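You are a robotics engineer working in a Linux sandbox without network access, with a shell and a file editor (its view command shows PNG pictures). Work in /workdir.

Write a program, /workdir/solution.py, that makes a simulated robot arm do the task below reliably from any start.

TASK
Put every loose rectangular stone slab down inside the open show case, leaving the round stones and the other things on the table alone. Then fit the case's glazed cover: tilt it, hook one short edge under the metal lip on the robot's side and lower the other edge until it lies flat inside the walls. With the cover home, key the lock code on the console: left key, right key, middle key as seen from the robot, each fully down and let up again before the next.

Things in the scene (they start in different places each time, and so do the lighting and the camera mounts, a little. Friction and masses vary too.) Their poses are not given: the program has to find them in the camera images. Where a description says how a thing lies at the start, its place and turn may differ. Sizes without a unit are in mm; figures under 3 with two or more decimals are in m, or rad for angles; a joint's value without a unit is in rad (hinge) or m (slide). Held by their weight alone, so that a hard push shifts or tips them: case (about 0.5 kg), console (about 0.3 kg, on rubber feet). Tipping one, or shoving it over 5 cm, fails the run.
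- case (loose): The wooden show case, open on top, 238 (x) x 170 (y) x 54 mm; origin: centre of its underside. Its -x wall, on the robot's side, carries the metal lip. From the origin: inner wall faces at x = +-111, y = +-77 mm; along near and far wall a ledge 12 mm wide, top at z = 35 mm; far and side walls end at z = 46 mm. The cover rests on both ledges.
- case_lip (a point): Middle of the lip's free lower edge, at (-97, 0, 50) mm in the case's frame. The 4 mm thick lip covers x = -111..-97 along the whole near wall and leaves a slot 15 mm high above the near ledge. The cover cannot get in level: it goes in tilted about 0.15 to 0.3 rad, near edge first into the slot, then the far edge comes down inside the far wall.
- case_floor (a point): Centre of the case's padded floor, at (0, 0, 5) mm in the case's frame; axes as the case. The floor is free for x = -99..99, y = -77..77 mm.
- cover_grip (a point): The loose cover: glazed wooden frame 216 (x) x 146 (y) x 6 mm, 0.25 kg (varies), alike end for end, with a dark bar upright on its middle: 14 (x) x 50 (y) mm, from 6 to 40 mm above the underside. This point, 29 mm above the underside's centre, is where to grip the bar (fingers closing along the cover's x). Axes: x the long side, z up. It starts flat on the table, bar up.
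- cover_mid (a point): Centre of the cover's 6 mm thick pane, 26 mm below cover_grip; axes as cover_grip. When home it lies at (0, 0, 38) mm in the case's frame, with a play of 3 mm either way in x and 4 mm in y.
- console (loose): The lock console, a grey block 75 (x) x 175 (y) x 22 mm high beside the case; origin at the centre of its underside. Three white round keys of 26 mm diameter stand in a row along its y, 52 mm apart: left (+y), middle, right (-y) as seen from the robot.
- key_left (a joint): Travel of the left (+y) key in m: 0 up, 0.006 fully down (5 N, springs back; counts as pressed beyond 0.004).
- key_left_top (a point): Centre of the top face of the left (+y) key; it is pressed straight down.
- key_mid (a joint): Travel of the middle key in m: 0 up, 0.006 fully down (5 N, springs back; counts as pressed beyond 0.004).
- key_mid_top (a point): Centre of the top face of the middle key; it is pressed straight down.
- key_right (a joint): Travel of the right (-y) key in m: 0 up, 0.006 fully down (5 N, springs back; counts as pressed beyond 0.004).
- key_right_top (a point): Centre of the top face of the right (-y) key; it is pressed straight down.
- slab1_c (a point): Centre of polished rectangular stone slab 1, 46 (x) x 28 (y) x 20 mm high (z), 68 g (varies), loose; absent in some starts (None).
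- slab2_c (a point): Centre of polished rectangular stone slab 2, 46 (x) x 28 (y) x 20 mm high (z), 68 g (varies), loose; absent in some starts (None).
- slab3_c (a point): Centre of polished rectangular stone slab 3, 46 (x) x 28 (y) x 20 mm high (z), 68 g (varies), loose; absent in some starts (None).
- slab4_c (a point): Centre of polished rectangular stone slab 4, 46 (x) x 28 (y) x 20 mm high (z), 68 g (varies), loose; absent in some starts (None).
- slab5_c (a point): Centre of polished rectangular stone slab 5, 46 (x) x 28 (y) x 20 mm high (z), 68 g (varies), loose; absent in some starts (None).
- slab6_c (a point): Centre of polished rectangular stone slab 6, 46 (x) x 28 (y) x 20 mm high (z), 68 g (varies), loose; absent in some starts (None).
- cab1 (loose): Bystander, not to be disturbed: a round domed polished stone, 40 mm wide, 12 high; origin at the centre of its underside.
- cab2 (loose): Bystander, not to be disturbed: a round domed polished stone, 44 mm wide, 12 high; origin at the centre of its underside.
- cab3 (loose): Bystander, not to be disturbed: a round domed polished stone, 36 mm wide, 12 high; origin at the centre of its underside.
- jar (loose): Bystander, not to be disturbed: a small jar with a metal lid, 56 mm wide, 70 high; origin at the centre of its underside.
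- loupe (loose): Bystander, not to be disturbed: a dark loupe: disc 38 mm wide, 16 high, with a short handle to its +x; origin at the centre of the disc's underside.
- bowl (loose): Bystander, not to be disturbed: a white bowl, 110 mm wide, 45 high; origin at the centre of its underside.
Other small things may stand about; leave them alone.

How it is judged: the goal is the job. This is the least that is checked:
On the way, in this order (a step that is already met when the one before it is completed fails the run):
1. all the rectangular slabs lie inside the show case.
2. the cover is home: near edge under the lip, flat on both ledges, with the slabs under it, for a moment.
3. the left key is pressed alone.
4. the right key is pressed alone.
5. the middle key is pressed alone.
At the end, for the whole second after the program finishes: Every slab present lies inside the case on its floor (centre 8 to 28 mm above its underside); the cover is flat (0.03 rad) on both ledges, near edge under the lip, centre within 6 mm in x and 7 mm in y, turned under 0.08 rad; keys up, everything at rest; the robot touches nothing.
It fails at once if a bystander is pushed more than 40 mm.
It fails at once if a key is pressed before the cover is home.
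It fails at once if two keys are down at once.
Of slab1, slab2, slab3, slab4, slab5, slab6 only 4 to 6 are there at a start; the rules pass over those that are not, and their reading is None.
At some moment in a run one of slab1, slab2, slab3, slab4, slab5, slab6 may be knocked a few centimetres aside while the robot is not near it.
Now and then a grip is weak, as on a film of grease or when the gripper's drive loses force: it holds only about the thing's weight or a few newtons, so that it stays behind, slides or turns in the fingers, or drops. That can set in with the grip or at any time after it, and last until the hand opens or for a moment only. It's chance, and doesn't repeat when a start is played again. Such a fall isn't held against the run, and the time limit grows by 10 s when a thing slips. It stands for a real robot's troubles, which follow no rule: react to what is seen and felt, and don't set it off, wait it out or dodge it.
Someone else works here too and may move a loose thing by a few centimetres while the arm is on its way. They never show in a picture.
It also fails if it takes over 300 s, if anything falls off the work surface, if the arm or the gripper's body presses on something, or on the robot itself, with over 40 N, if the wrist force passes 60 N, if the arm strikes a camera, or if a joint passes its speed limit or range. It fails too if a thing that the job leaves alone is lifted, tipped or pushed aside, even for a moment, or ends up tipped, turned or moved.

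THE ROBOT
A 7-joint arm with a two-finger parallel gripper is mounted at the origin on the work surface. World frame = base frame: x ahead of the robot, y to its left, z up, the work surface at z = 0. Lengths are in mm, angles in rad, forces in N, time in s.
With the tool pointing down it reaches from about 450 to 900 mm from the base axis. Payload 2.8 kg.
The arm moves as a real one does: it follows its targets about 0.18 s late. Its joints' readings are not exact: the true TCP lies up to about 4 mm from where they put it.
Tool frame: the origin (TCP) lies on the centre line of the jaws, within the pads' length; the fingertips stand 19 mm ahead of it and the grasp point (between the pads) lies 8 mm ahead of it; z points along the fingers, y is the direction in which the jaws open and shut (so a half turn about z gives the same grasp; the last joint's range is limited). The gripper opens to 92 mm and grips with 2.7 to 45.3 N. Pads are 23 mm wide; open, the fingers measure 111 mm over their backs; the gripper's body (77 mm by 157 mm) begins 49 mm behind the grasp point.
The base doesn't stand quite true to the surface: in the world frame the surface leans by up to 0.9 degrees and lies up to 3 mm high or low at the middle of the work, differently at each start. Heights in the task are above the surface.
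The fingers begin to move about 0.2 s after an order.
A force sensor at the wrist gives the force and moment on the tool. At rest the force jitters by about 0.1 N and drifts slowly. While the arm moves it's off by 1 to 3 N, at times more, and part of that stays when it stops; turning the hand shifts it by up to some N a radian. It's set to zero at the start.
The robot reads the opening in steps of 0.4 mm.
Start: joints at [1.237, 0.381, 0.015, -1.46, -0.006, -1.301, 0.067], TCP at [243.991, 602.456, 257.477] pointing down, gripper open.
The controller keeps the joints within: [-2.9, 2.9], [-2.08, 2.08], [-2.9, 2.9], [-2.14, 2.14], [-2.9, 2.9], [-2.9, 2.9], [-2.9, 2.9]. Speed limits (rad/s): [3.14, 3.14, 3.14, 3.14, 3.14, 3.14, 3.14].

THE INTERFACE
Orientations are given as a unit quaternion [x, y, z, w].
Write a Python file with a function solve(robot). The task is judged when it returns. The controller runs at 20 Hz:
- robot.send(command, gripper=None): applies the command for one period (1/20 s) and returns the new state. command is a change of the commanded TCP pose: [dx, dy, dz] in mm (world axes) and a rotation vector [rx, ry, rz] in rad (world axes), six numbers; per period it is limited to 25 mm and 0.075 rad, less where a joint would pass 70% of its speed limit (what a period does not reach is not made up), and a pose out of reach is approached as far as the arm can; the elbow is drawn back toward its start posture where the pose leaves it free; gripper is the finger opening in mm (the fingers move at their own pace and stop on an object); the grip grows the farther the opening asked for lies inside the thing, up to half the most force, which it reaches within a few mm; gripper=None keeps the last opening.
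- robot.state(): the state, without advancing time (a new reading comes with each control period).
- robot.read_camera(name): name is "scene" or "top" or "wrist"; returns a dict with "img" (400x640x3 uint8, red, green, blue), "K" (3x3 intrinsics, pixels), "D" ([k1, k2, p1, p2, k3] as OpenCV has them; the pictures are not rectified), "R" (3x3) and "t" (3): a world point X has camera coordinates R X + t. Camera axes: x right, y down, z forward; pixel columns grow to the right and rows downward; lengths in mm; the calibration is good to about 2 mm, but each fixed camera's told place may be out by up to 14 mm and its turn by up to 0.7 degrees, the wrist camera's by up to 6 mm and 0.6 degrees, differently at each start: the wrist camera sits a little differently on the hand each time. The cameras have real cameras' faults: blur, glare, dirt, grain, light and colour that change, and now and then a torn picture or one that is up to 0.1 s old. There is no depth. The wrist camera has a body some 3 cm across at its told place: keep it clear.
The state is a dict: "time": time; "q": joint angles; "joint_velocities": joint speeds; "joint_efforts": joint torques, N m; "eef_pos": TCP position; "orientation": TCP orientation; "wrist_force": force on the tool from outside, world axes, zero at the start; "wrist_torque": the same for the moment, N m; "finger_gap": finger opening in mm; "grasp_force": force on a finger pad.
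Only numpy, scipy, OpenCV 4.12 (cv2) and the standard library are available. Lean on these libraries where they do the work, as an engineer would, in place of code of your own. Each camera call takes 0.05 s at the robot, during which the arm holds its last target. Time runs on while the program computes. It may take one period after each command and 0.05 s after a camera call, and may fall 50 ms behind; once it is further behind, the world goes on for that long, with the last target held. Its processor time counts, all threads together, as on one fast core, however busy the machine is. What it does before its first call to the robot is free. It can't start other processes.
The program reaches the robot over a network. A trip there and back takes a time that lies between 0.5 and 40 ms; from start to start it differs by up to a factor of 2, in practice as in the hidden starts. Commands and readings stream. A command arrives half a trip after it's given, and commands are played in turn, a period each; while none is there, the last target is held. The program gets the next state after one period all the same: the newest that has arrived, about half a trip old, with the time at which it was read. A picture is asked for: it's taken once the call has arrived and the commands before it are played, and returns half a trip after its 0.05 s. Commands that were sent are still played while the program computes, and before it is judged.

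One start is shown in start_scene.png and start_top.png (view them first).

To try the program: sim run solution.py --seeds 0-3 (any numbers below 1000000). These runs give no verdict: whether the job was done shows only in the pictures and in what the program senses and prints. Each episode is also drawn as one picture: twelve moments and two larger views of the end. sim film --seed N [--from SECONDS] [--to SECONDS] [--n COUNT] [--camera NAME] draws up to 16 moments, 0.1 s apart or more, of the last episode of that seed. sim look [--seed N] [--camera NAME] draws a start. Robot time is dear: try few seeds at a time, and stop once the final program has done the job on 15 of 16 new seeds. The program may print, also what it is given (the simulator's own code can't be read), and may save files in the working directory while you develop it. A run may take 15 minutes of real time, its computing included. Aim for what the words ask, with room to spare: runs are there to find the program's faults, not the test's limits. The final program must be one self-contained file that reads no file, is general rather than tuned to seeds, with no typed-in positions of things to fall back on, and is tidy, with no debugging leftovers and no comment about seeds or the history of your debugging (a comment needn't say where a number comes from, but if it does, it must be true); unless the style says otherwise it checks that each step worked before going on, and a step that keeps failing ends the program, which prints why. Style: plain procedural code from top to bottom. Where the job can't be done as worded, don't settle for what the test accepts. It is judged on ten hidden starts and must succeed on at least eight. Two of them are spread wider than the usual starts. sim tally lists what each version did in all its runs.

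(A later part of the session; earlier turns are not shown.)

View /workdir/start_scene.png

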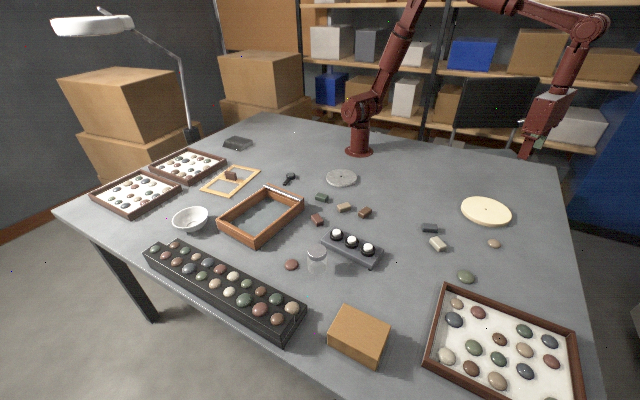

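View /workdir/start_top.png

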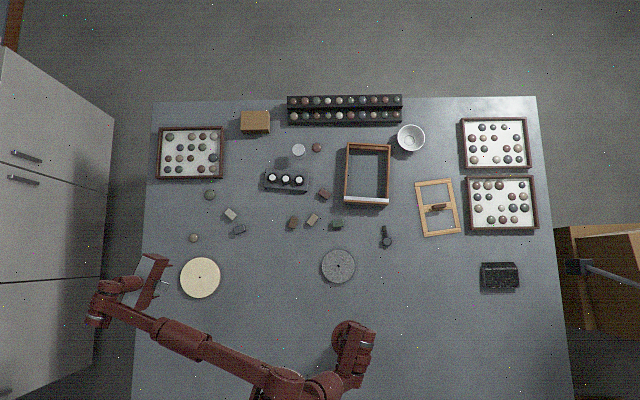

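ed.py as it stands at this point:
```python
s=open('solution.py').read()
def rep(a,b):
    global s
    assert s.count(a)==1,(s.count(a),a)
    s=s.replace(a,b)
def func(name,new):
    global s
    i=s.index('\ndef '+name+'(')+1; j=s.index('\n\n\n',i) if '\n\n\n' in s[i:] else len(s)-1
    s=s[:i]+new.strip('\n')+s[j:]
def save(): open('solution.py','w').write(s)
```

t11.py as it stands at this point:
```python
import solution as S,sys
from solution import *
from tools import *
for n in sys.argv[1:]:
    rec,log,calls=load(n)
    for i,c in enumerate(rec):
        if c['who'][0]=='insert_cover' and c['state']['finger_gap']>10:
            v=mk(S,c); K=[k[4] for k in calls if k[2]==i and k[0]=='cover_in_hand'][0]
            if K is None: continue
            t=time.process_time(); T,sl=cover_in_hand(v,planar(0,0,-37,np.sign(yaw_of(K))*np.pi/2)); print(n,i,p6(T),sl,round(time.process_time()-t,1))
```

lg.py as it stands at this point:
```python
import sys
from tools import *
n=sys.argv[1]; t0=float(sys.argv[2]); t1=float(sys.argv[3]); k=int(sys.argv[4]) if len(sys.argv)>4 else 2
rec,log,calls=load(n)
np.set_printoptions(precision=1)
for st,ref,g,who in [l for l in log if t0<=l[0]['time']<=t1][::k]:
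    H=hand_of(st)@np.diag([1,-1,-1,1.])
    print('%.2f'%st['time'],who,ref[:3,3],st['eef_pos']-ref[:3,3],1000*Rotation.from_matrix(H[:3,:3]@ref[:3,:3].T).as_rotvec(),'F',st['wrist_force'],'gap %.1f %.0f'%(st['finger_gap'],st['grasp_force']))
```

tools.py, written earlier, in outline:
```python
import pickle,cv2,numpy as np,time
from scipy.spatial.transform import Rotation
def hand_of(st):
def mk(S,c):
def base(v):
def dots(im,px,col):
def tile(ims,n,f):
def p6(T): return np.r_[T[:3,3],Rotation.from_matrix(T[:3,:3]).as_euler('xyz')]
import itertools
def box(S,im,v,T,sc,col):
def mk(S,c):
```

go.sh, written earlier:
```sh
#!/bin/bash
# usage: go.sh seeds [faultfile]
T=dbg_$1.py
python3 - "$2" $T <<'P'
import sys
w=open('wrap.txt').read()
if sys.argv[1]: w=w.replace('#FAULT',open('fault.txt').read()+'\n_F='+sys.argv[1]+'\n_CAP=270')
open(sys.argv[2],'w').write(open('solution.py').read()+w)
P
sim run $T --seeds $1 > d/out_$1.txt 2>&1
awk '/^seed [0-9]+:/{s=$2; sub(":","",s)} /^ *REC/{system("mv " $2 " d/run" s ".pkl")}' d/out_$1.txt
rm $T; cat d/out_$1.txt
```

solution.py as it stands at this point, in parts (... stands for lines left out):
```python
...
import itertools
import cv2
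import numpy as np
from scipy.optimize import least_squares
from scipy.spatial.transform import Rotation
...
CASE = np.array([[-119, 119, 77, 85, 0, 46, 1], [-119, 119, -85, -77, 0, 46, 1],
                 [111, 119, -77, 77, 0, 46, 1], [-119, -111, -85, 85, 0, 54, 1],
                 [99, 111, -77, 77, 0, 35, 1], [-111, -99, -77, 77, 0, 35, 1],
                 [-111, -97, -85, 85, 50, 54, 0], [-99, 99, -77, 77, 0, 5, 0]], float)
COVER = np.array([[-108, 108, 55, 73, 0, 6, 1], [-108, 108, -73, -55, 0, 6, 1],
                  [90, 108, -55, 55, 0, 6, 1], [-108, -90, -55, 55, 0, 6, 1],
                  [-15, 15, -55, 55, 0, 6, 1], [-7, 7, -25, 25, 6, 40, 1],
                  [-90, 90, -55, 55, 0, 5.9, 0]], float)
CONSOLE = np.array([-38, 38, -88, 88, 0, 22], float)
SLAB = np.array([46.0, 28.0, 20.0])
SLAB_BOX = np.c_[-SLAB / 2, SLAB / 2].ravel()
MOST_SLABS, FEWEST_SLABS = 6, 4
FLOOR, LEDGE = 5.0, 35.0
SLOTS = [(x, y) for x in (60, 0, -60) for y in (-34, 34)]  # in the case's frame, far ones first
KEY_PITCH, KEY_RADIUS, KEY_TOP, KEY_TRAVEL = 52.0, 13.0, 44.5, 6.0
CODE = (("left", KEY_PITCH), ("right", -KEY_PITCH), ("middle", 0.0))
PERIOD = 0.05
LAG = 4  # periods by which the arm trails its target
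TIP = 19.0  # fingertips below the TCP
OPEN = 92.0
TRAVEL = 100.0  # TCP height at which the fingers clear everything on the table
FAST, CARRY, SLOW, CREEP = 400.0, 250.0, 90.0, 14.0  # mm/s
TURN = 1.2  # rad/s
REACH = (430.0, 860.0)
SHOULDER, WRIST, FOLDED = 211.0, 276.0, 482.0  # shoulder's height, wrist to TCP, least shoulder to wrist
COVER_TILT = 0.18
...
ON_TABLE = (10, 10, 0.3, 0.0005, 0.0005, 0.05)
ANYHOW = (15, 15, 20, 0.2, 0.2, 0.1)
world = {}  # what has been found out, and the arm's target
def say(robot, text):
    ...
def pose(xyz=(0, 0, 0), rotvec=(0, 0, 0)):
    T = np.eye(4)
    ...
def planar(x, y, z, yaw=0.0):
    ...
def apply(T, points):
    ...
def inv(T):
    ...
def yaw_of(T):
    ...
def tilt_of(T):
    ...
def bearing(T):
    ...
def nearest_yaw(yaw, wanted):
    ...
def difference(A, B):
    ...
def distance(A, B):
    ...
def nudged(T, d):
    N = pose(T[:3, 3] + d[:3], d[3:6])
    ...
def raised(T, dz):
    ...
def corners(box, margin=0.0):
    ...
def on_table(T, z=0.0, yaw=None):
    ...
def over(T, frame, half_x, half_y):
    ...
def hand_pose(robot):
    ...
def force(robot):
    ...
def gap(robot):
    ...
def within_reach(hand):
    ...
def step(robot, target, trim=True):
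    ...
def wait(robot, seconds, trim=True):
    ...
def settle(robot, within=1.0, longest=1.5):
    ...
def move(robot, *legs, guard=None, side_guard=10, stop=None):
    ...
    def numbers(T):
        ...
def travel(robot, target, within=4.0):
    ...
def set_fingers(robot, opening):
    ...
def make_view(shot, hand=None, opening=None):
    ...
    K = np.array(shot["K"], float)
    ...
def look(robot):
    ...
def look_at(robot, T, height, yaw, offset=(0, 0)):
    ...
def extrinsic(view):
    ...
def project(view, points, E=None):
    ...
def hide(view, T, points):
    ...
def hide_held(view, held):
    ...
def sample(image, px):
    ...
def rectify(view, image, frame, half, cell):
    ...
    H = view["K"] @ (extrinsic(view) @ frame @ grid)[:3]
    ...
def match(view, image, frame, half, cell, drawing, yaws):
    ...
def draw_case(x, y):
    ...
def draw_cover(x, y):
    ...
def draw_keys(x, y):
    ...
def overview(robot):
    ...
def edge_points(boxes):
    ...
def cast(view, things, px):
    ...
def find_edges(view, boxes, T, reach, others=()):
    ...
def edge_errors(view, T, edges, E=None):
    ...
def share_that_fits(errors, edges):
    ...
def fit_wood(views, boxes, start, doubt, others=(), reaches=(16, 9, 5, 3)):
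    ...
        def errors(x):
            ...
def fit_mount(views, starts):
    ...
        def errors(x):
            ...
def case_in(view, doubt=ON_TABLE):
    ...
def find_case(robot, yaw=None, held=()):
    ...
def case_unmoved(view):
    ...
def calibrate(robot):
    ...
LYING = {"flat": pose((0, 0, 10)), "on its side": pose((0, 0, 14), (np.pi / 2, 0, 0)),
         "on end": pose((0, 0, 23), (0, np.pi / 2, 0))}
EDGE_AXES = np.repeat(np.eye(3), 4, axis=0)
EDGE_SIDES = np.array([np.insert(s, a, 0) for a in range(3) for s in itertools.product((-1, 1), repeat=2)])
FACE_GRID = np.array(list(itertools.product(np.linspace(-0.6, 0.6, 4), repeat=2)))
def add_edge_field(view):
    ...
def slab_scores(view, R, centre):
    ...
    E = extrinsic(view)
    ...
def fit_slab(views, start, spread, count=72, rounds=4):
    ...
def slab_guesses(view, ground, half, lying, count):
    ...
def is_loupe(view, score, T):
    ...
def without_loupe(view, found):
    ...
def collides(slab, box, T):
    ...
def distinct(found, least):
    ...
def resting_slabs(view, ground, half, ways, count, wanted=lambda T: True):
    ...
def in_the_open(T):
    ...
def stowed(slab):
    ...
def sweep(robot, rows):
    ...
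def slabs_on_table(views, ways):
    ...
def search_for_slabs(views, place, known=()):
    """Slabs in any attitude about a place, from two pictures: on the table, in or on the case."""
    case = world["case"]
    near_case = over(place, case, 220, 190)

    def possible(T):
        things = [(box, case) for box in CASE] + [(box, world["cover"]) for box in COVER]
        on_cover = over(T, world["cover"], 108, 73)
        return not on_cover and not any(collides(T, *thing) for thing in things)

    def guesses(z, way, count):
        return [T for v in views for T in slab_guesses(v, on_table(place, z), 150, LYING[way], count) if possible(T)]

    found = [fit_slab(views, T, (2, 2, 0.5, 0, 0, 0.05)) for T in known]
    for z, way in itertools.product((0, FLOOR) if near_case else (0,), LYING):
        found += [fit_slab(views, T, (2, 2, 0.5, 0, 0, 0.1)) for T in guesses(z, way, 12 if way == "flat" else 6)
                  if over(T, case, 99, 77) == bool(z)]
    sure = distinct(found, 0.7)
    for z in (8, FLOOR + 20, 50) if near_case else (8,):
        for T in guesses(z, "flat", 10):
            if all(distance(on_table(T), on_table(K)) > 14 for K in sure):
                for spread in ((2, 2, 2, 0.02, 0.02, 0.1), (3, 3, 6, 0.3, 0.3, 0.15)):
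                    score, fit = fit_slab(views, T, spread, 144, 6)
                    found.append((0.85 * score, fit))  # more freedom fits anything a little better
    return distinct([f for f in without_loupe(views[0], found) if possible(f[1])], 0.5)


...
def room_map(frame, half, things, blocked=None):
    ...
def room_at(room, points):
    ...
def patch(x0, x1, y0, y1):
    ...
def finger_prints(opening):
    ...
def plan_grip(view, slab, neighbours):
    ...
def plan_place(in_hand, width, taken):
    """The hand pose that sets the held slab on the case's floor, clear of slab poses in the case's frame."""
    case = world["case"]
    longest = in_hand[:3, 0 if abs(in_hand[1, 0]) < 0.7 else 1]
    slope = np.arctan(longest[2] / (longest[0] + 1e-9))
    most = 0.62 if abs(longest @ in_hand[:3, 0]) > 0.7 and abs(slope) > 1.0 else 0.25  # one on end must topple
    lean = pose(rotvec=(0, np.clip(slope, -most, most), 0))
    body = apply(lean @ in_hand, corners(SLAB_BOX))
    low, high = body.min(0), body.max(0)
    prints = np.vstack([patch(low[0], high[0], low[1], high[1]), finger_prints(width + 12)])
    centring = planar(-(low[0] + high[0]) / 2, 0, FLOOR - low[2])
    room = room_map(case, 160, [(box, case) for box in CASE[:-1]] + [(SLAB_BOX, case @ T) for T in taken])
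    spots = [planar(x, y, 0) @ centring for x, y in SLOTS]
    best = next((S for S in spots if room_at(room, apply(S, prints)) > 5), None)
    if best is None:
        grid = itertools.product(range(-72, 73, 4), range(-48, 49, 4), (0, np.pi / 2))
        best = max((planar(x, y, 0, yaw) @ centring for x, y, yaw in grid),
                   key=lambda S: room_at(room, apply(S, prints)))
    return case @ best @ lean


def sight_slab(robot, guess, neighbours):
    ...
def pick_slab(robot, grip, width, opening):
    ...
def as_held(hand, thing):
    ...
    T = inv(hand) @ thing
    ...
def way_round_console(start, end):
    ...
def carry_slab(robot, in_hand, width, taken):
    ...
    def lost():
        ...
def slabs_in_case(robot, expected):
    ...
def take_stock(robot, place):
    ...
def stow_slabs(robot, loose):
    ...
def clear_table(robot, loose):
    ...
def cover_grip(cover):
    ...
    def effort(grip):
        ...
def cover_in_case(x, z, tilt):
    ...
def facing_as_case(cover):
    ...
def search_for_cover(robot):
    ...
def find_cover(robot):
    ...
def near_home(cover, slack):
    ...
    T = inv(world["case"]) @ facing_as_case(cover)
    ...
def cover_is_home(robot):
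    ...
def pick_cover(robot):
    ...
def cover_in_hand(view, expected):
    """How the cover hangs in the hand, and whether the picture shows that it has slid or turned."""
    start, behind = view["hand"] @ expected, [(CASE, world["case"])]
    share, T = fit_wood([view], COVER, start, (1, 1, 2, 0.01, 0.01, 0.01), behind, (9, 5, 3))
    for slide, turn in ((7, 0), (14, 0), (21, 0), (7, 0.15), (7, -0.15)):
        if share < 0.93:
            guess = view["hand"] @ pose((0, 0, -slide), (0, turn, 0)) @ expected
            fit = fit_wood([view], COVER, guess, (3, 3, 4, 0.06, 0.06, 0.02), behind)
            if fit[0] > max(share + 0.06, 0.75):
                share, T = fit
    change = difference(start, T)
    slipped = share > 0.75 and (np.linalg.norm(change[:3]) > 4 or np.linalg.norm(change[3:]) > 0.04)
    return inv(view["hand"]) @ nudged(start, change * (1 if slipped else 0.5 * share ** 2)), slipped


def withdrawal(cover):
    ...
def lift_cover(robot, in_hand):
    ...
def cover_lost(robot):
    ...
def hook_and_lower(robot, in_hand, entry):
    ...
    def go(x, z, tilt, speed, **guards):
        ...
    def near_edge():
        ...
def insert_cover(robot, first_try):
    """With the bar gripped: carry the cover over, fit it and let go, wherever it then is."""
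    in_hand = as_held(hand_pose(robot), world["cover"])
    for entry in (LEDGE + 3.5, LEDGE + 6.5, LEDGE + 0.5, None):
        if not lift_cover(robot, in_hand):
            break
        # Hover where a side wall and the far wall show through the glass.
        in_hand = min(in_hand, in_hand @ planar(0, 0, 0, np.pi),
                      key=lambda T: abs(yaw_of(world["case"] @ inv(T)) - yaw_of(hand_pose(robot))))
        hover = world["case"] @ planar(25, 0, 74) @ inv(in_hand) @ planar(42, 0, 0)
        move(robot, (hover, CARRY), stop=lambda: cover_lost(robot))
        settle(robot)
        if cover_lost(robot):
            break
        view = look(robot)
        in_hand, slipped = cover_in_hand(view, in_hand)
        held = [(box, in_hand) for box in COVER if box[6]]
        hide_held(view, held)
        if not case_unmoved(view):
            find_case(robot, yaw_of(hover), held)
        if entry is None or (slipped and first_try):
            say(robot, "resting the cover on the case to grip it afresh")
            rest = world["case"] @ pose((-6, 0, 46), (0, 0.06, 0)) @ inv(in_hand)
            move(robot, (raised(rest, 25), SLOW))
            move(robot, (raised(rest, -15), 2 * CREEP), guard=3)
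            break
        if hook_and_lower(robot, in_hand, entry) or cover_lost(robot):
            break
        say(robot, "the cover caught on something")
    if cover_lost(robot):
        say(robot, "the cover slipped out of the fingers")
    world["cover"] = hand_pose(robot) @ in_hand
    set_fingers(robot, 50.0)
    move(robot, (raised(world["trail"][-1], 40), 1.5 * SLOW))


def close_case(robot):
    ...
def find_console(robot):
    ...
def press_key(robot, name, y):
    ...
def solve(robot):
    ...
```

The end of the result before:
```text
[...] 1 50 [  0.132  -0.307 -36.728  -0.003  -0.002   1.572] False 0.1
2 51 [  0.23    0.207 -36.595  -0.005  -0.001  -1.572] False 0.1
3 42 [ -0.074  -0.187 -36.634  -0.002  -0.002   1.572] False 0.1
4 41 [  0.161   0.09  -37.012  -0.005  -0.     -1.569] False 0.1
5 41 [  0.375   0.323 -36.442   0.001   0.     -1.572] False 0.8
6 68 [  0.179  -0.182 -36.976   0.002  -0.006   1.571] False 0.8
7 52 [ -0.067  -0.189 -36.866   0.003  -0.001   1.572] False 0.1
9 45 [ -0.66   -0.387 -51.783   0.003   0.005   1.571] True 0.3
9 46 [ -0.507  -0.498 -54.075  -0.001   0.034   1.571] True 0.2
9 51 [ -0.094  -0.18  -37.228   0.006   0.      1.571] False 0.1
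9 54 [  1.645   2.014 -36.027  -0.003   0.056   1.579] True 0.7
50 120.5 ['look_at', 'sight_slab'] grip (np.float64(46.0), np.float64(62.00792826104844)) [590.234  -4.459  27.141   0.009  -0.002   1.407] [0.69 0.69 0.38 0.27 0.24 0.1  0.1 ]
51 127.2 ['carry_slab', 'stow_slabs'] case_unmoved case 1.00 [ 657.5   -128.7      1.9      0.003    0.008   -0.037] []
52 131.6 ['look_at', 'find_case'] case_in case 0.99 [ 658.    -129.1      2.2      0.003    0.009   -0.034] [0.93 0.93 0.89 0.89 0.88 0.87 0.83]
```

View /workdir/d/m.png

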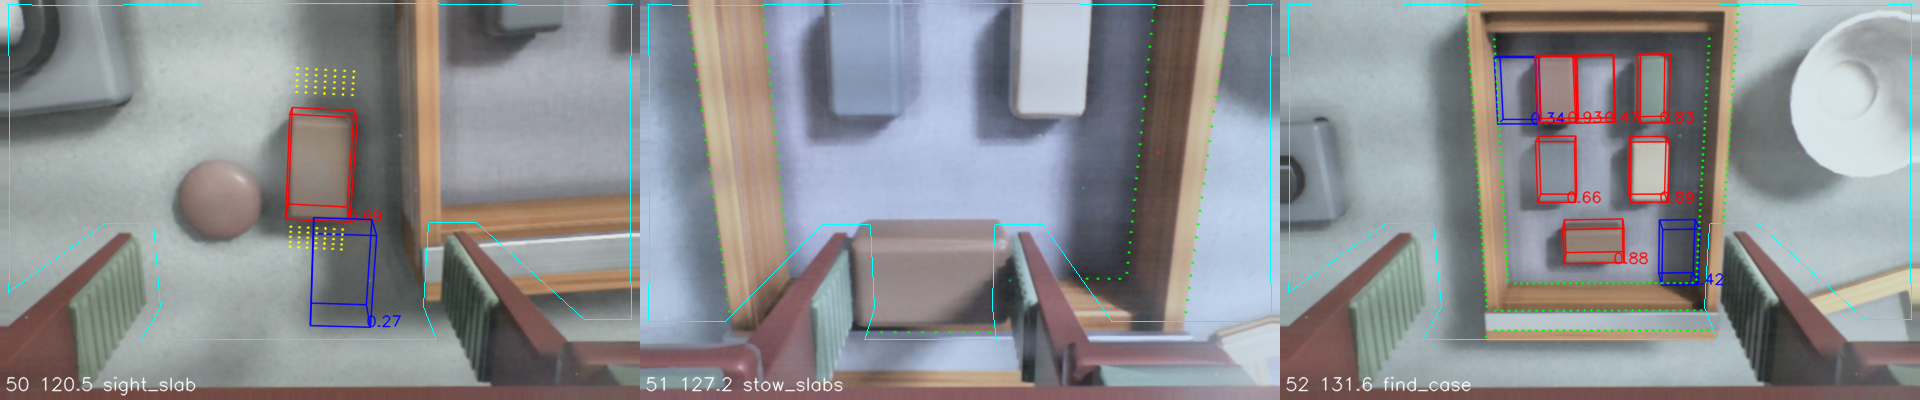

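```bash
cd /workdir; python3 - <<'E'
from ed import *
rep("max(share + 0.06, 0.75)","max(share + 0.06, 0.85)")
rep('''    spots = [planar(x, y, 0) @ centring for x, y in SLOTS]
    best = next((S for S in spots if room_at(room, apply(S, prints)) > 5), None)
    if best is None:
        grid = itertools.product(range(-72, 73, 4), range(-48, 49, 4), (0, np.pi / 2))
        best = max((planar(x, y, 0, yaw) @ centring for x, y, yaw in grid),
                   key=lambda S: room_at(room, apply(S, prints)))
    return case @ best @ lean''','''
    def clearance(spot):
        return room_at(room, apply(planar(*spot) @ centring, prints))

    def merit(spot):
        return min(clearance(spot), 6) - 0.03 * np.hypot(*np.subtract(SLOTS, spot[:2]).T).min() - 0.3 * spot[3]

    spot = next((s for s in ((x, y, 0, 0) for x, y in SLOTS) if clearance(s) > 5), None)
    spot = spot or max(itertools.product(range(72, -73, -4), range(-48, 49, 4), (0,), (0, np.pi / 2)), key=merit)
    return case @ planar(*spot) @ centring @ lean''')
save()
E
python3 t11.py 0 9
(./go.sh 9 "[('cover',1,lambda x,y,z,d:z>90,1,0.5),('cover',2,lambda x,y,z,d:z<101 and 15<x<24 and abs(y)<4,6,8)]" >/dev/null &
./go.sh 8 "[('slab',3,lambda x,y,z,d:x>-20 and d<0,6,8),('slab',2,lambda x,y,z,d:z>60,1,0.5)]" >/dev/null &
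./go.sh 0 "[('cover',1,lambda x,y,z,d:d<100,6,8)]" >/dev/null &
./go.sh 11 "[('slab',2,lambda x,y,z,d:d<18,6,8),('slab',5,lambda x,y,z,d:d<5,6,8),('cover',1,lambda x,y,z,d:z<118 and 10<x<24 and abs(y)<4,1,0.5)]" >/dev/null &
wait); cat d/out_{9,8,0,11}.txt
```

```text
0 40 [  0.196  -0.255 -38.019  -0.001  -0.007   1.571] False 1.0
0 44 [ -0.224  -0.227 -37.804   0.006   0.002  -1.57 ] False 1.0
0 45 [ -0.292  -0.206 -37.733   0.002   0.003  -1.57 ] False 0.8
0 49 [ -0.155  -0.197 -37.811   0.005   0.001  -1.57 ] False 0.8
0 53 [ -0.328  -0.157 -37.796   0.005   0.002  -1.57 ] False 0.8
0 54 [ -0.273  -0.206 -37.932   0.007   0.001  -1.57 ] False 0.9
9 45 [ -0.66   -0.387 -51.783   0.003   0.005   1.571] True 0.3
9 46 [ -0.507  -0.498 -54.075  -0.001   0.034   1.571] True 0.3
9 51 [ -0.094  -0.18  -37.228   0.006   0.      1.571] False 0.1
9 54 [  1.645   2.014 -36.027  -0.003   0.056   1.579] True 0.9
seed 9: ran (148.05 s, 2.85 s of it while the program computed)
  peaks (forces smoothed over 0.04 s; joint_speed as a share of its limit): {'wrist_N': 12.04, 'joint_speed': 0.57}; upsets: ['slab1 was moved 22 mm at 32.5 s', 'slab5 knocked at 43.2 s']
  printed:
      27.2 s  wrist camera calibrated, 3.1 mm from its told place
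      31.9 s  4 things look like slabs
      43.2 s  1 in the case
      54.3 s  2 in the case
      65.9 s  3 in the case
      77.8 s  4 in the case
      91.5 s  another sweep shows 0 more that may be slabs
    INJECT cover 1 98.4 [-161. -262.   94.]
     100.8 s  resting the cover on the case to grip it afresh
     131.1 s  the cover is home
     136.4 s  left key pressed
     141.3 s  right key pressed
     145.7 s  middle key pressed
     145.7 s  done
    REC d/r_23757277.pkl 51 pics, real 721
seed 9 drawn, picture: /workdir/pics/film_24_9.png
1 run
seed 8: ran (158.6 s, 3.81 s of it while the program computed)
  peaks (forces smoothed over 0.04 s; joint_speed as a share of its limit): {'wrist_N': 11.99, 'joint_speed': 0.56}; upsets: ['slab6 knocked at 17.2 s', 'case was moved 16 mm at 21.6 s']
  printed:
      35.2 s  wrist camera calibrated, 2.8 mm from its told place
      40.4 s  4 things look like slabs
      54.5 s  1 in the case
    INJECT slab 2 60.8 [-178.  -78.   67.]
      66.7 s  2 in the case
      71.9 s  the slab slipped
      85.9 s  3 in the case
      98.4 s  4 in the case
     112.6 s  another sweep shows 1 more that may be slabs
     114.9 s  no slab there on a closer look
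     142.1 s  the cover is home
     147.2 s  left key pressed
     151.8 s  right key pressed
     156.3 s  middle key pressed
     156.3 s  done
    REC d/r_23810421.pkl 58 pics, real 774
seed 8 drawn, picture: /workdir/pics/film_22_8.png
1 run
seed 0: ran (123.22 s, 4.47 s of it while the program computed)
  peaks (forces smoothed over 0.04 s; joint_speed as a share of its limit): {'wrist_N': 9.73, 'joint_speed': 0.4}; upsets: ['slab2 knocked at 52.8 s']
  printed:
      26.8 s  wrist camera calibrated, 4.7 mm from its told place
      31.8 s  6 things look like slabs
      43.0 s  1 in the case
      54.6 s  2 in the case
      65.8 s  3 in the case
      77.7 s  4 in the case
      89.1 s  5 in the case
     102.3 s  6 in the case
    INJECT cover 1 111.6 [  -8. -175.  111.]
     112.8 s  the cover slipped out of the fingers
     120.8 s  giving up: the cover is not to be seen where it was left
    REC d/r_23636789.pkl 42 pics, real 601
seed 0 drawn, picture: /workdir/pics/film_23_0.png
1 run
seed 11: ran (214.21 s, 10.66 s of it while the program computed)
  peaks (forces smoothed over 0.04 s; joint_speed as a share of its limit): {'wrist_N': 12.69, 'joint_speed': 0.44}; upsets: ['slab3 knocked at 25.6 s']
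  printed:
      27.5 s  wrist camera calibrated, 6.0 mm from its told place
      32.5 s  5 things look like slabs
      44.3 s  1 in the case
    INJECT slab 2 49.9 [-136.  100.   96.]
      50.5 s  the slab slipped
      72.5 s  2 in the case
      84.2 s  3 in the case
    INJECT slab 5 92.1 [-67.  89.  92.]
      93.2 s  the slab slipped
     108.5 s  the grip missed
     130.4 s  4 in the case
     133.5 s  no slab there on a closer look
     149.2 s  another sweep shows 0 more that may be slabs
    INJECT cover 1 160.4 [ 15.  -2. 117.]
     164.4 s  the cover caught on something
     167.2 s  resting the cover on the case to grip it afresh
     196.9 s  the cover is home
     202.6 s  left key pressed
     207.2 s  right key pressed
     211.8 s  middle key pressed
     211.8 s  done
    REC d/r_24035509.pkl 74 pics, real 1000
seed 11 drawn, picture: /workdir/pics/film_25_11.png
1 run
```

```bash
cd /workdir; python3 lg.py 8 69.5 72 2; python3 show.py 0 112 130 | cut -c1-150; cp d/m.png d/m3.png; python3 show.py 11 86 134 | cut -c1-200
```

View /workdir/d/m3.png

View /workdir/d/m.png

```text
69.52 settle/wait/step [382.1 254.   88.2] [-0.4 -0.5  0.5] [ 0.   0.3 -0.1] F [ 1.6 -0.5  0.2] gap 45.0 0
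69.62 settle/wait/step [382.1 254.   88.2] [-0.1 -0.2  0.4] [-0.   0.2 -1.1] F [ 1.7 -0.8  0.2] gap 44.6 0
69.72 g/move/step [382.1 254.   87.3] [ 0.1 -0.1  1.2] [-0.   0.  -1.5] F [ 1.9 -1.3  0.1] gap 44.6 0
69.82 g/move/step [382.1 254.   82.8] [0.2 0.  5. ] [ 0.2 -0.2 -1.2] F [ 1.9 -1.3 -0.1] gap 44.6 0
69.92 g/move/step [382.1 254.   74.9] [ 0.8  0.5 10.6] [ 1.  -1.3 -1. ] F [ 2.2 -0.3  0.6] gap 44.6 0
70.02 g/move/step [382.1 254.   66. ] [ 1.8  1.4 14.5] [ 2.4 -2.9 -0.6] F [ 1.8 -0.3  0.3] gap 44.6 0
70.12 g/move/step [382.1 254.   57.2] [ 1.3  1.  15.4] [ 1.5 -1.7 -0.5] F [ 3.5 -0.4  0.5] gap 44.6 0
70.22 g/move/step [382.1 254.   48.3] [ 0.6  0.5 15.5] [ 0.5 -0.4 -0.3] F [ 2.4 -1.4 -0.1] gap 44.6 0
70.32 g/move/step [382.1 254.   39.4] [ 0.1  0.1 15.4] [-0.1  0.4 -0.2] F [ 1.5 -0.5  0.1] gap 44.6 0
70.42 g/move/step [382.1 254.   31.5] [-0.2 -0.1 14.5] [-0.5  0.8 -0.2] F [ 1.7 -0.2  0.4] gap 44.6 0
70.52 g/move/step [382.1 254.   27. ] [-0.4 -0.3 10.7] [-0.8  1.2 -0. ] F [ 2.3 -0.8  0.5] gap 44.6 0
70.62 g/move/step [382.1 254.   26.2] [-0.6 -0.4  5.5] [-0.9  1.3 -0. ] F [ 2.1 -0.7 -0.1] gap 44.6 0
70.72 g/move/step [382.1 254.   26.2] [-0.5 -0.4  2.3] [-0.8  1.  -0.1] F [ 1.9 -0.9  0.1] gap 44.6 0
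70.82 g/move/step [382.1 254.   26.2] [-0.4 -0.3  1. ] [-0.5  0.5  0. ] F [ 2.  -0.9  0.2] gap 44.6 0
70.92 set_fingers/wait/step [382.1 254.   26.2] [-0.4 -0.4  0.5] [-0.5  0.4 -0. ] F [ 1.8 -0.9  0.1] gap 44.6 0
71.02 set_fingers/wait/step [382.1 254.   26.2] [-0.5 -0.5  0.2] [-0.6  0.6 -0. ] F [ 2.  -1.   0.4] gap 44.6 0
71.12 set_fingers/wait/step [382.1 254.   26.2] [-0.7 -0.6  0.1] [-0.8  0.8 -0. ] F [ 2.1 -0.8  0.3] gap 39.2 0
71.22 set_fingers/wait/step [382.1 254.   26.2] [-0.8 -0.7 -0. ] [-0.9  0.7 -0.9] F [ 2.2 -0.6  1.1] gap 27.9 22
71.32 set_fingers/wait/step [382.1 254.   26.2] [-0.8 -0.7 -0. ] [-0.8  0.6  0.2] F [ 2.6 -0.3  1.5] gap 27.9 22
71.42 g/move/step [382.1 254.   26.3] [-0.9 -0.8 -0.4] [-1.   1.2  0. ] F [ 2.2 -1.   0.1] gap 27.9 5
71.52 g/move/step [382.1 254.   28.1] [-0.9 -0.8 -2.1] [-1.   1.1 -0.1] F [ 2.3 -0.8 -0.2] gap 27.9 4
71.62 g/move/step [382.1 254.   34.6] [-0.9 -0.8 -8. ] [-1.8  2.1 -0. ] F [ 2.6 -0.7 -0.1] gap 27.9 4
71.72 g/move/step [382.1 254.   49.4] [ -0.9  -1.  -19.1] [-2.8  3.4 -0.5] F [ 1.9 -1.1 -1.3] gap 27.9 4
71.82 g/move/step [382.4 253.6  70.5] [ -0.7  -0.7 -29.7] [-2.4  3.1  0.7] F [ 4.  -3.1 -1.2] gap 24.8 0
71.92 g/move/step [383.9 252.3  80.6] [ -1.    1.  -23.4] [-0.3  1.7  6.7] F [ 1.1 -2.   0.6] gap 3.1 0
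38 115.1 ['look_at', 'search_for_cover'] []
39
     116.3
     ['look_at', 'search_for_cover']
     search_for_cover case 1.00 [623.4   -35.3     2.7     0.005  -0.001  -0.141]
     search_for_cover cover 0.21 [635.7   -84.6    74.3     0.018  -0.156  -0.156]
     match search_for_cover 0.36 [738.412 -65.475  -0.131]
     search_for_cover cover 0.31 [736.5   -74.3    11.9    -0.331  -0.036  -0.127]
     match search_for_cover 0.35 [728.463 -64.292  -0.031]
     search_for_cover cover 0.17 [733.7   -69.5    17.1    -0.107   0.016  -0.119]
     search_for_cover cover 0.19 [732.4   -66.4    17.1    -0.022  -0.019  -0.027]
     search_for_cover cover 0.24 [732.8   -78.     16.2    -0.44   -0.128  -0.129]
     search_for_cover cover 0.06 [730.6   -65.     24.2    -0.149   0.1    -0.1  ]
     search_for_cover cover 0.18 [735.9   -59.5    10.5    -0.045   0.059  -0.03 ]
     match search_for_cover 0.32 [634.779  28.611   1.369]
     search_for_cover cover 0.43 [621.9    19.9    73.      0.054   0.058   1.463]
     match search_for_cover 0.39 [738.027 -30.122  -0.131]
     search_for_cover cover 0.30 [742.    -20.2     2.9    -0.249  -0.066  -0.156]
     match search_for_cover 0.38 [623.71  -55.53   -0.231]
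     search_for_cover cover 0.51 [626.    -53.1    18.5    -0.005   0.104  -0.139]
     search_for_cover cover 0.11 [620.4   -47.5     2.7     0.     -0.019  -0.146]
     search_for_cover cover 0.13 [620.    -44.6     7.2     0.003  -0.091  -0.152]
     search_for_cover cover 0.43 [628.    -59.4    21.3    -0.088   0.366  -0.135]
     search_for_cover cover 0.12 [618.9   -43.8     8.4    -0.001  -0.136  -0.152]
     match search_for_cover 0.40 [633.588 -56.966  -0.131]
     search_for_cover cover 0.61 [627.6   -57.1    36.      0.002  -0.008  -0.143]
     []
40 118.4 ['look_at', 'search_for_cover'] []
41
     119.7
     ['look_at', 'search_for_cover']
     search_for_cover case 0.99 [623.5   -35.3     2.6     0.005  -0.001  -0.141]
     search_for_cover cover 0.33 [624.9   -78.     62.     -0.179  -0.203  -0.063]
     match search_for_cover 0.39 [738.412 -65.475  -0.131]
     search_for_cover cover 0.04 [740.2   -67.2     6.9    -0.251   0.065  -0.142]
     match search_for_cover 0.36 [727.81  -69.249  -0.131]
     search_for_cover cover 0.12 [737.1   -63.9    17.8    -0.141   0.134  -0.103]
     search_for_cover cover 0.12 [737.1   -62.4    16.1    -0.121   0.117  -0.091]
     search_for_cover cover 0.12 [736.8   -65.3    19.3    -0.162   0.142  -0.112]
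     search_for_cover cover 0.12 [737.    -64.2    18.     -0.143   0.134  -0.105]
     search_for_cover cover 0.24 [739.3   -67.6     5.4    -0.214   0.033  -0.122]
     match search_for_cover 0.34 [634.779  28.611   1.369]
     search_for_cover cover 0.37 [612.6    29.5    63.4    -0.051  -0.185   1.365]
     match search_for_cover 0.44 [ 588.238 -171.763   -0.131]
     search_for_cover cover 0.43 [ 594.8   -183.8     28.7     -0.032   -0.242   -0.082]
     match search_for_cover 0.40 [ 592.508 -177.497   -0.131]
     search_for_cover cover 0.36 [ 595.5   -176.4     19.5     -0.202   -0.189   -0.158]
     search_for_cover cover 0.37 [ 594.6   -181.4     27.2     -0.242   -0.215   -0.094]
     search_for_cover cover 0.41 [ 594.6   -182.2     31.9     -0.233   -0.229   -0.077]
     search_for_cover cover 0.38 [ 594.5   -177.3     23.7     -0.122   -0.152   -0.156]
     search_for_cover cover 0.47 [ 596.1   -178.4     25.7      0.043   -0.25    -0.077]
     match search_for_cover 0.37 [627.325 -66.227  -0.231]
     search_for_cover cover 0.19 [621.    -46.3    12.3    -0.09   -0.008  -0.134]
     []
33 86.6 ['look_at', 'sight_slab'] grip (np.float64(46.0), np.float64(62.00236855961569)) [397.221 347.467  20.542  -0.006   0.006   1.536] [0.94]
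34 93.2 ['carry_slab', 'stow_slabs'] case_unmoved case 1.00 [637.3    -9.3     0.1    -0.005  -0.007  -0.143] []
35 94.2 ['look_at', 'take_stock'] []
36 95.2 ['look_at', 'take_stock'] [0.93 0.93 0.88 0.88 0.86 0.86 0.83]
37 97.4 ['look_at', 'find_case'] case_in case 0.99 [637.4    -9.8     0.     -0.005  -0.007  -0.143] []
38 99.5 ['look_at', 'take_stock'] []
39 100.8 ['look_at', 'take_stock'] [0.89 0.89 0.89 0.89 0.89 0.88 0.83]
40 105.3 ['look_at', 'sight_slab'] grip (np.float64(28.0), np.float64(44.400450769165516)) [586.782 132.733  45.      0.004  -0.008  -1.24 ] [0.74]
41 110.7 ['look_at', 'take_stock'] []
42 111.6 ['look_at', 'take_stock'] [0.9  0.9  0.42 0.39 0.39 0.39 0.33]
43 114.4 ['look_at', 'find_case'] case_in case 1.00 [637.3    -9.8     0.     -0.005  -0.007  -0.143] []
44 116.5 ['look_at', 'take_stock'] []
45 117.8 ['look_at', 'take_stock'] [0.91 0.91 0.91 0.89 0.89 0.89 0.83]
46 121.6 ['look_at', 'sight_slab'] grip (np.float64(28.0), np.float64(44.002425865761126)) [583.047 138.83   22.912   0.004  -0.008  -1.254] [0.9]
47 126.2 ['carry_slab', 'stow_slabs'] case_unmoved case 1.00 [637.4    -9.6     0.1    -0.005  -0.007  -0.144] []
48 130.3 ['look_at', 'find_case'] case_in case 1.00 [637.3    -9.8    -0.     -0.005  -0.007  -0.142] [0.91 0.91 0.88 0.88 0.87 0.86 0.84]
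49 132.6 ['look_at', 'sight_slab'] [0.06]
50 133.5 ['look_at', 'sight_slab'] [0.04]
```

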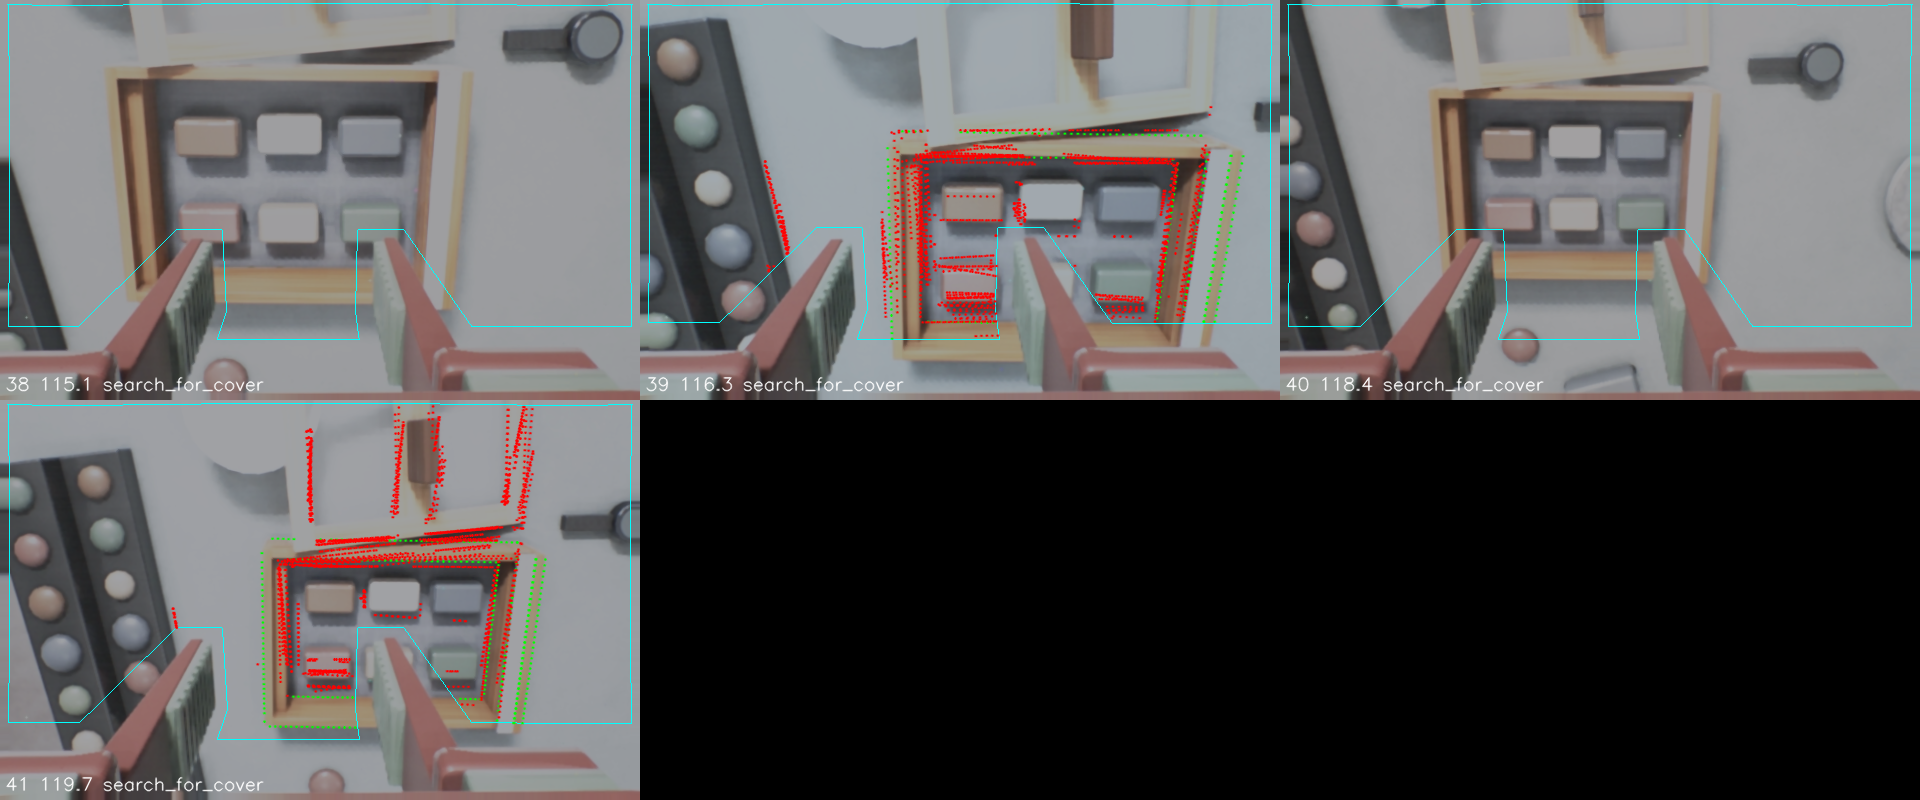

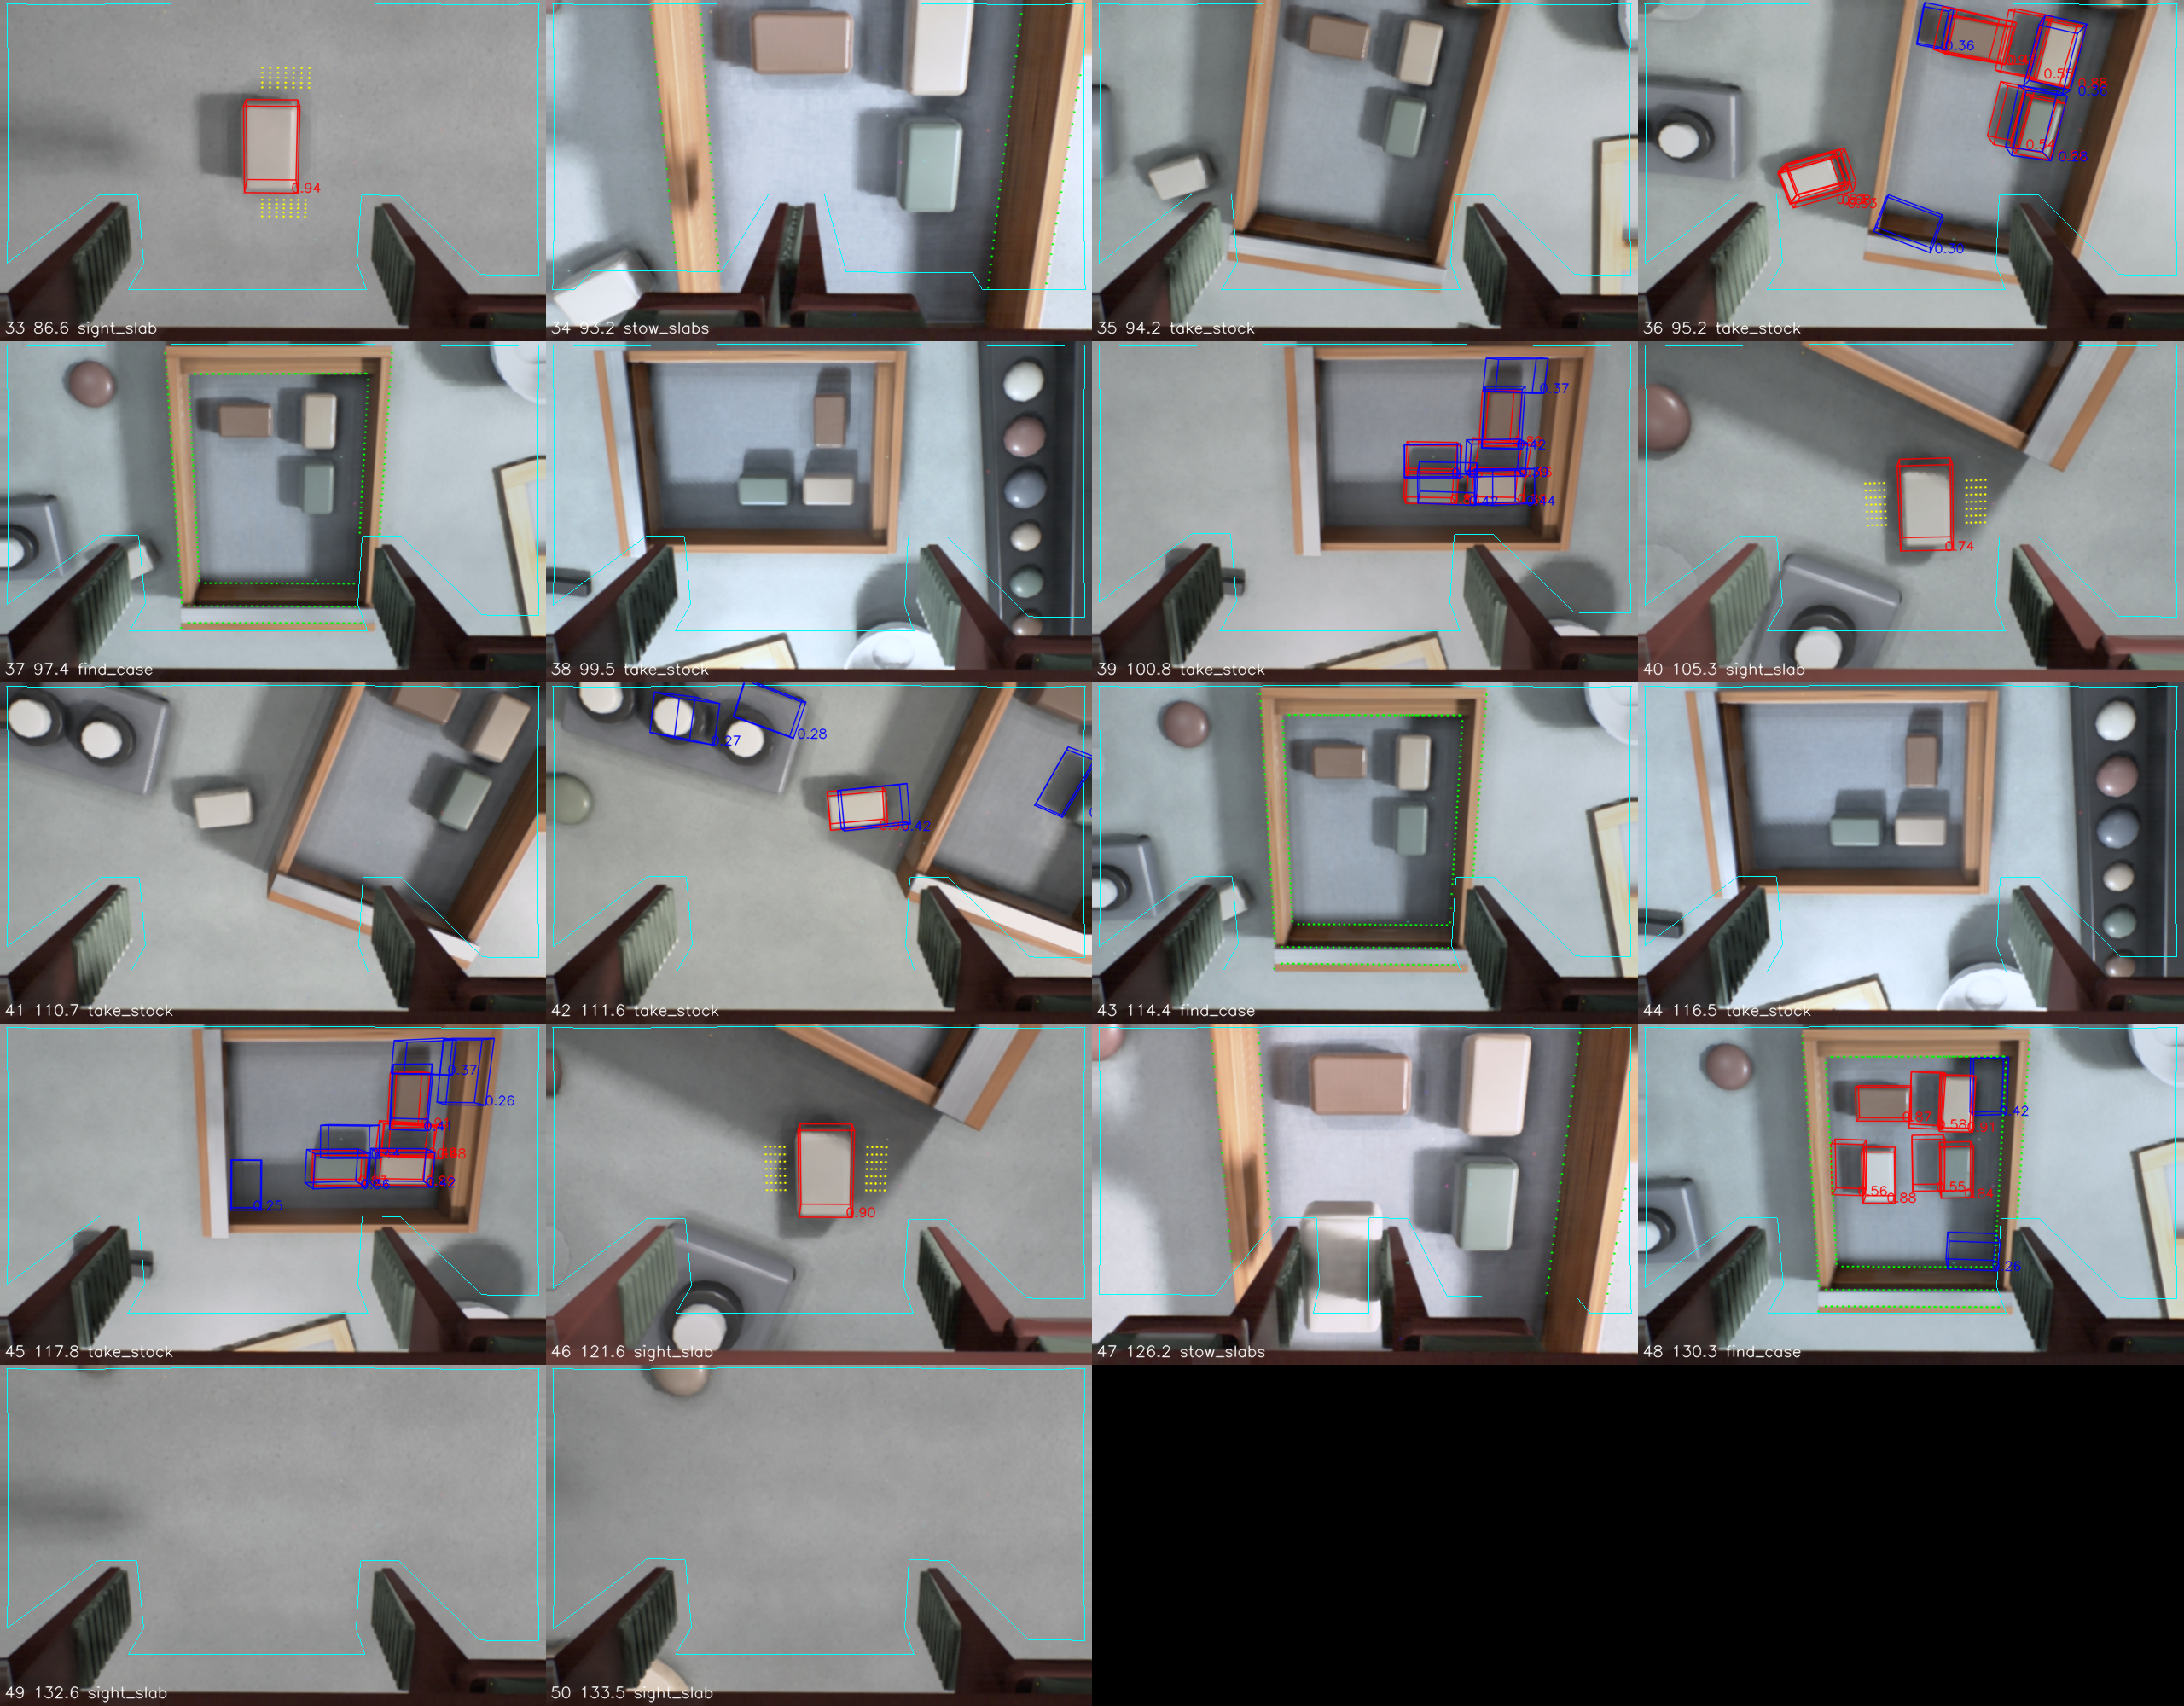

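```bash
cd /workdir; python3 - <<'E'
from ed import *
rep('''                    found.append((0.85 * score, fit))  # more freedom fits anything a little better''','''                    if all(distance(on_table(fit), on_table(K)) > 22 for K in sure):
                        found.append((0.85 * score, fit))  # more freedom fits anything a little better''')
rep('''    sure = distinct(found, 0.7)
''','''    sure = distinct(found, 0.72)  # nothing lies on a slab that shows so well
''')
func('search_for_cover','''
def rough_covers(view, guess):
    """(correlation, pose) of level covers at several heights, with the case's wood in view and left out."""
    wood = np.clip(view["wood"], 0, 30)
    bare = dict(view, usable=view["usable"].copy())
    for box in CASE[CASE[:, 6] > 0]:
        hide(bare, world["case"], corners(box, 2))
    yaws = np.arange(-1.5, 1.6, 0.1)
    found = [match(v, wood, on_table(guess, z), 280, 6, draw_cover, yaws) for v, z in ((bare, 6), (bare, 35), (view, 55))]
    return [(score, T @ planar(0, 0, -6)) for score, T in found]


def search_for_cover(robot):
    """Note the cover's pose, in any attitude, from pairs of pictures taken about where it last was."""
    world["opening"] = OPEN
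    guess = world["cover"]
    for height in (250, 330, 280, 330):
        yaw = yaw_of(cover_grip(guess))
        views = [look_at(robot, guess, height, yaw, offset) for offset in ((-35, -45), (15, 45))]
        if over(guess, world["case"], 200, 170):
            share, T = fit_wood(views, CASE, world["case"], ON_TABLE, [(COVER, guess)])
            if share > 0.7:
                world["case"] = T
        case = [(CASE, world["case"])]
        best = fit_wood(views, COVER, guess, ANYHOW, case)
        if best[0] < 0.85:
            rough = sorted((f for view in views for f in rough_covers(view, guess)), key=lambda f: -f[0])
            leans = ((0, 0, 0), (0.25, 0, 0), (-0.25, 0, 0), (0, 0.2, 0), (0, -0.2, 0))
            for lean, (_, T) in itertools.product(leans, rough[:4]):
                if best[0] < 0.85:
                    fit = fit_wood(views, COVER, T @ pose(rotvec=lean), ANYHOW, case, (30, 16, 9, 5, 3))
                    best = max(best, fit, key=lambda f: f[0])
            guess = best[1] if best[0] > 0.65 else rough[0][1]
        if best[0] > 0.75:
            world["cover"] = best[1]
            return
    raise RuntimeError("the cover is not to be seen where it was left")
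''')
rep('''        move(robot, (hover, CARRY), stop=lambda: cover_lost(robot))
        settle(robot)
        if cover_lost(robot):
            break
''','''        if not move(robot, (hover, CARRY), stop=lambda: cover_lost(robot)):
            break
        settle(robot)
''')
rep('''        in_hand, slipped = cover_in_hand(view, in_hand)
''','''        if cover_lost(robot):
            break
        in_hand, slipped = cover_in_hand(view, in_hand)
''')
rep('''    if cover_lost(robot):
        say(robot, "the cover slipped out of the fingers")
    world["cover"] = hand_pose(robot) @ in_hand
''','''    world["cover"] = hand_pose(robot) @ in_hand
    if cover_lost(robot):
        say(robot, "the cover slipped out of the fingers")
        world["cover"] = world["trail"][0] @ in_hand
''')
save()
E
cat > t12.py <<'E'
import solution as S,sys
from solution import *
from tools import *
for n,a in ((0,38),(0,40),(7,49)):
    rec,log,calls=load(n)
    V=[mk(S,rec[a]),mk(S,rec[a+1])]; g=world['cover']
    for v in V: print([(round(s,2),p6(T)[[0,1,2,5]].round(1)) for s,T in rough_covers(v,g)])
    it=iter(V); S.look_at=lambda *a,**k: next(it); t=time.process_time()
    try: search_for_cover(None); print('OK',p6(world['cover']))
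    except StopIteration: print('again')
    print(time.process_time()-t)
rec,log,calls=load(11); v=mk(S,rec[33]); T=[k[4][1] for k in calls if k[2]==33 and k[0]=='fit_slab'][0]
add_edge_field(v); t=rectify(v,v['tones'],on_table(T,6),90,1.); t-=np.median(t.reshape(-1,3),axis=0); print(t[90-22,90],t[90+22,90],t[90+26,90])
E
python3 t12.py
```

```text
[(0.13, array([636. , -85.2,   2.9,  -1.3])), (0.13, array([679.1, -79. ,  32. ,   0.1])), (0.32, array([603.2,  33.8,  52.4,  -1.6]))]
[(0.21, array([ 585.4, -193.5,    2.2,   -0. ])), (0.19, array([ 593.2, -134.2,   31.5,   -0.1])), (0.37, array([633.9, -55. ,  52. ,  -0.1]))]
again
6.726598279999999
[(0.27, array([ 597.3, -195.1,    2.2,   -0. ])), (0.27, array([ 596.4, -201.2,   31.2,   -0. ])), (0.32, array([627. ,  30.7,  52.4,  -1.6]))]
[(0.33, array([ 585.4, -193.5,    2.2,   -0. ])), (0.29, array([ 590.5, -200.4,   31.2,   -0. ])), (0.35, array([ 592. , -188.6,   51.3,   -0.1]))]
again
6.395193185
[(0.33, array([661.7, -62.4,   2.1,  -1.6])), (0.37, array([ 608.9, -131.4,   30. ,   -0.1])), (0.47, array([ 608.8, -131.7,   50. ,   -0.1]))]
[(0.39, array([ 609.5, -125.1,    1.1,   -0.1])), (0.58, array([ 603.3, -125.1,   30. ,   -0.1])), (0.72, array([ 608.8, -131.7,   50. ,   -0.1]))]
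OK [ 608.599 -133.154   51.514    0.03     0.028   -0.019]
1.7229326999999977
[-0.47  -0.014 -0.022] [ 0.035 -0.001  0.012] [0.076 0.003 0.   ]
```

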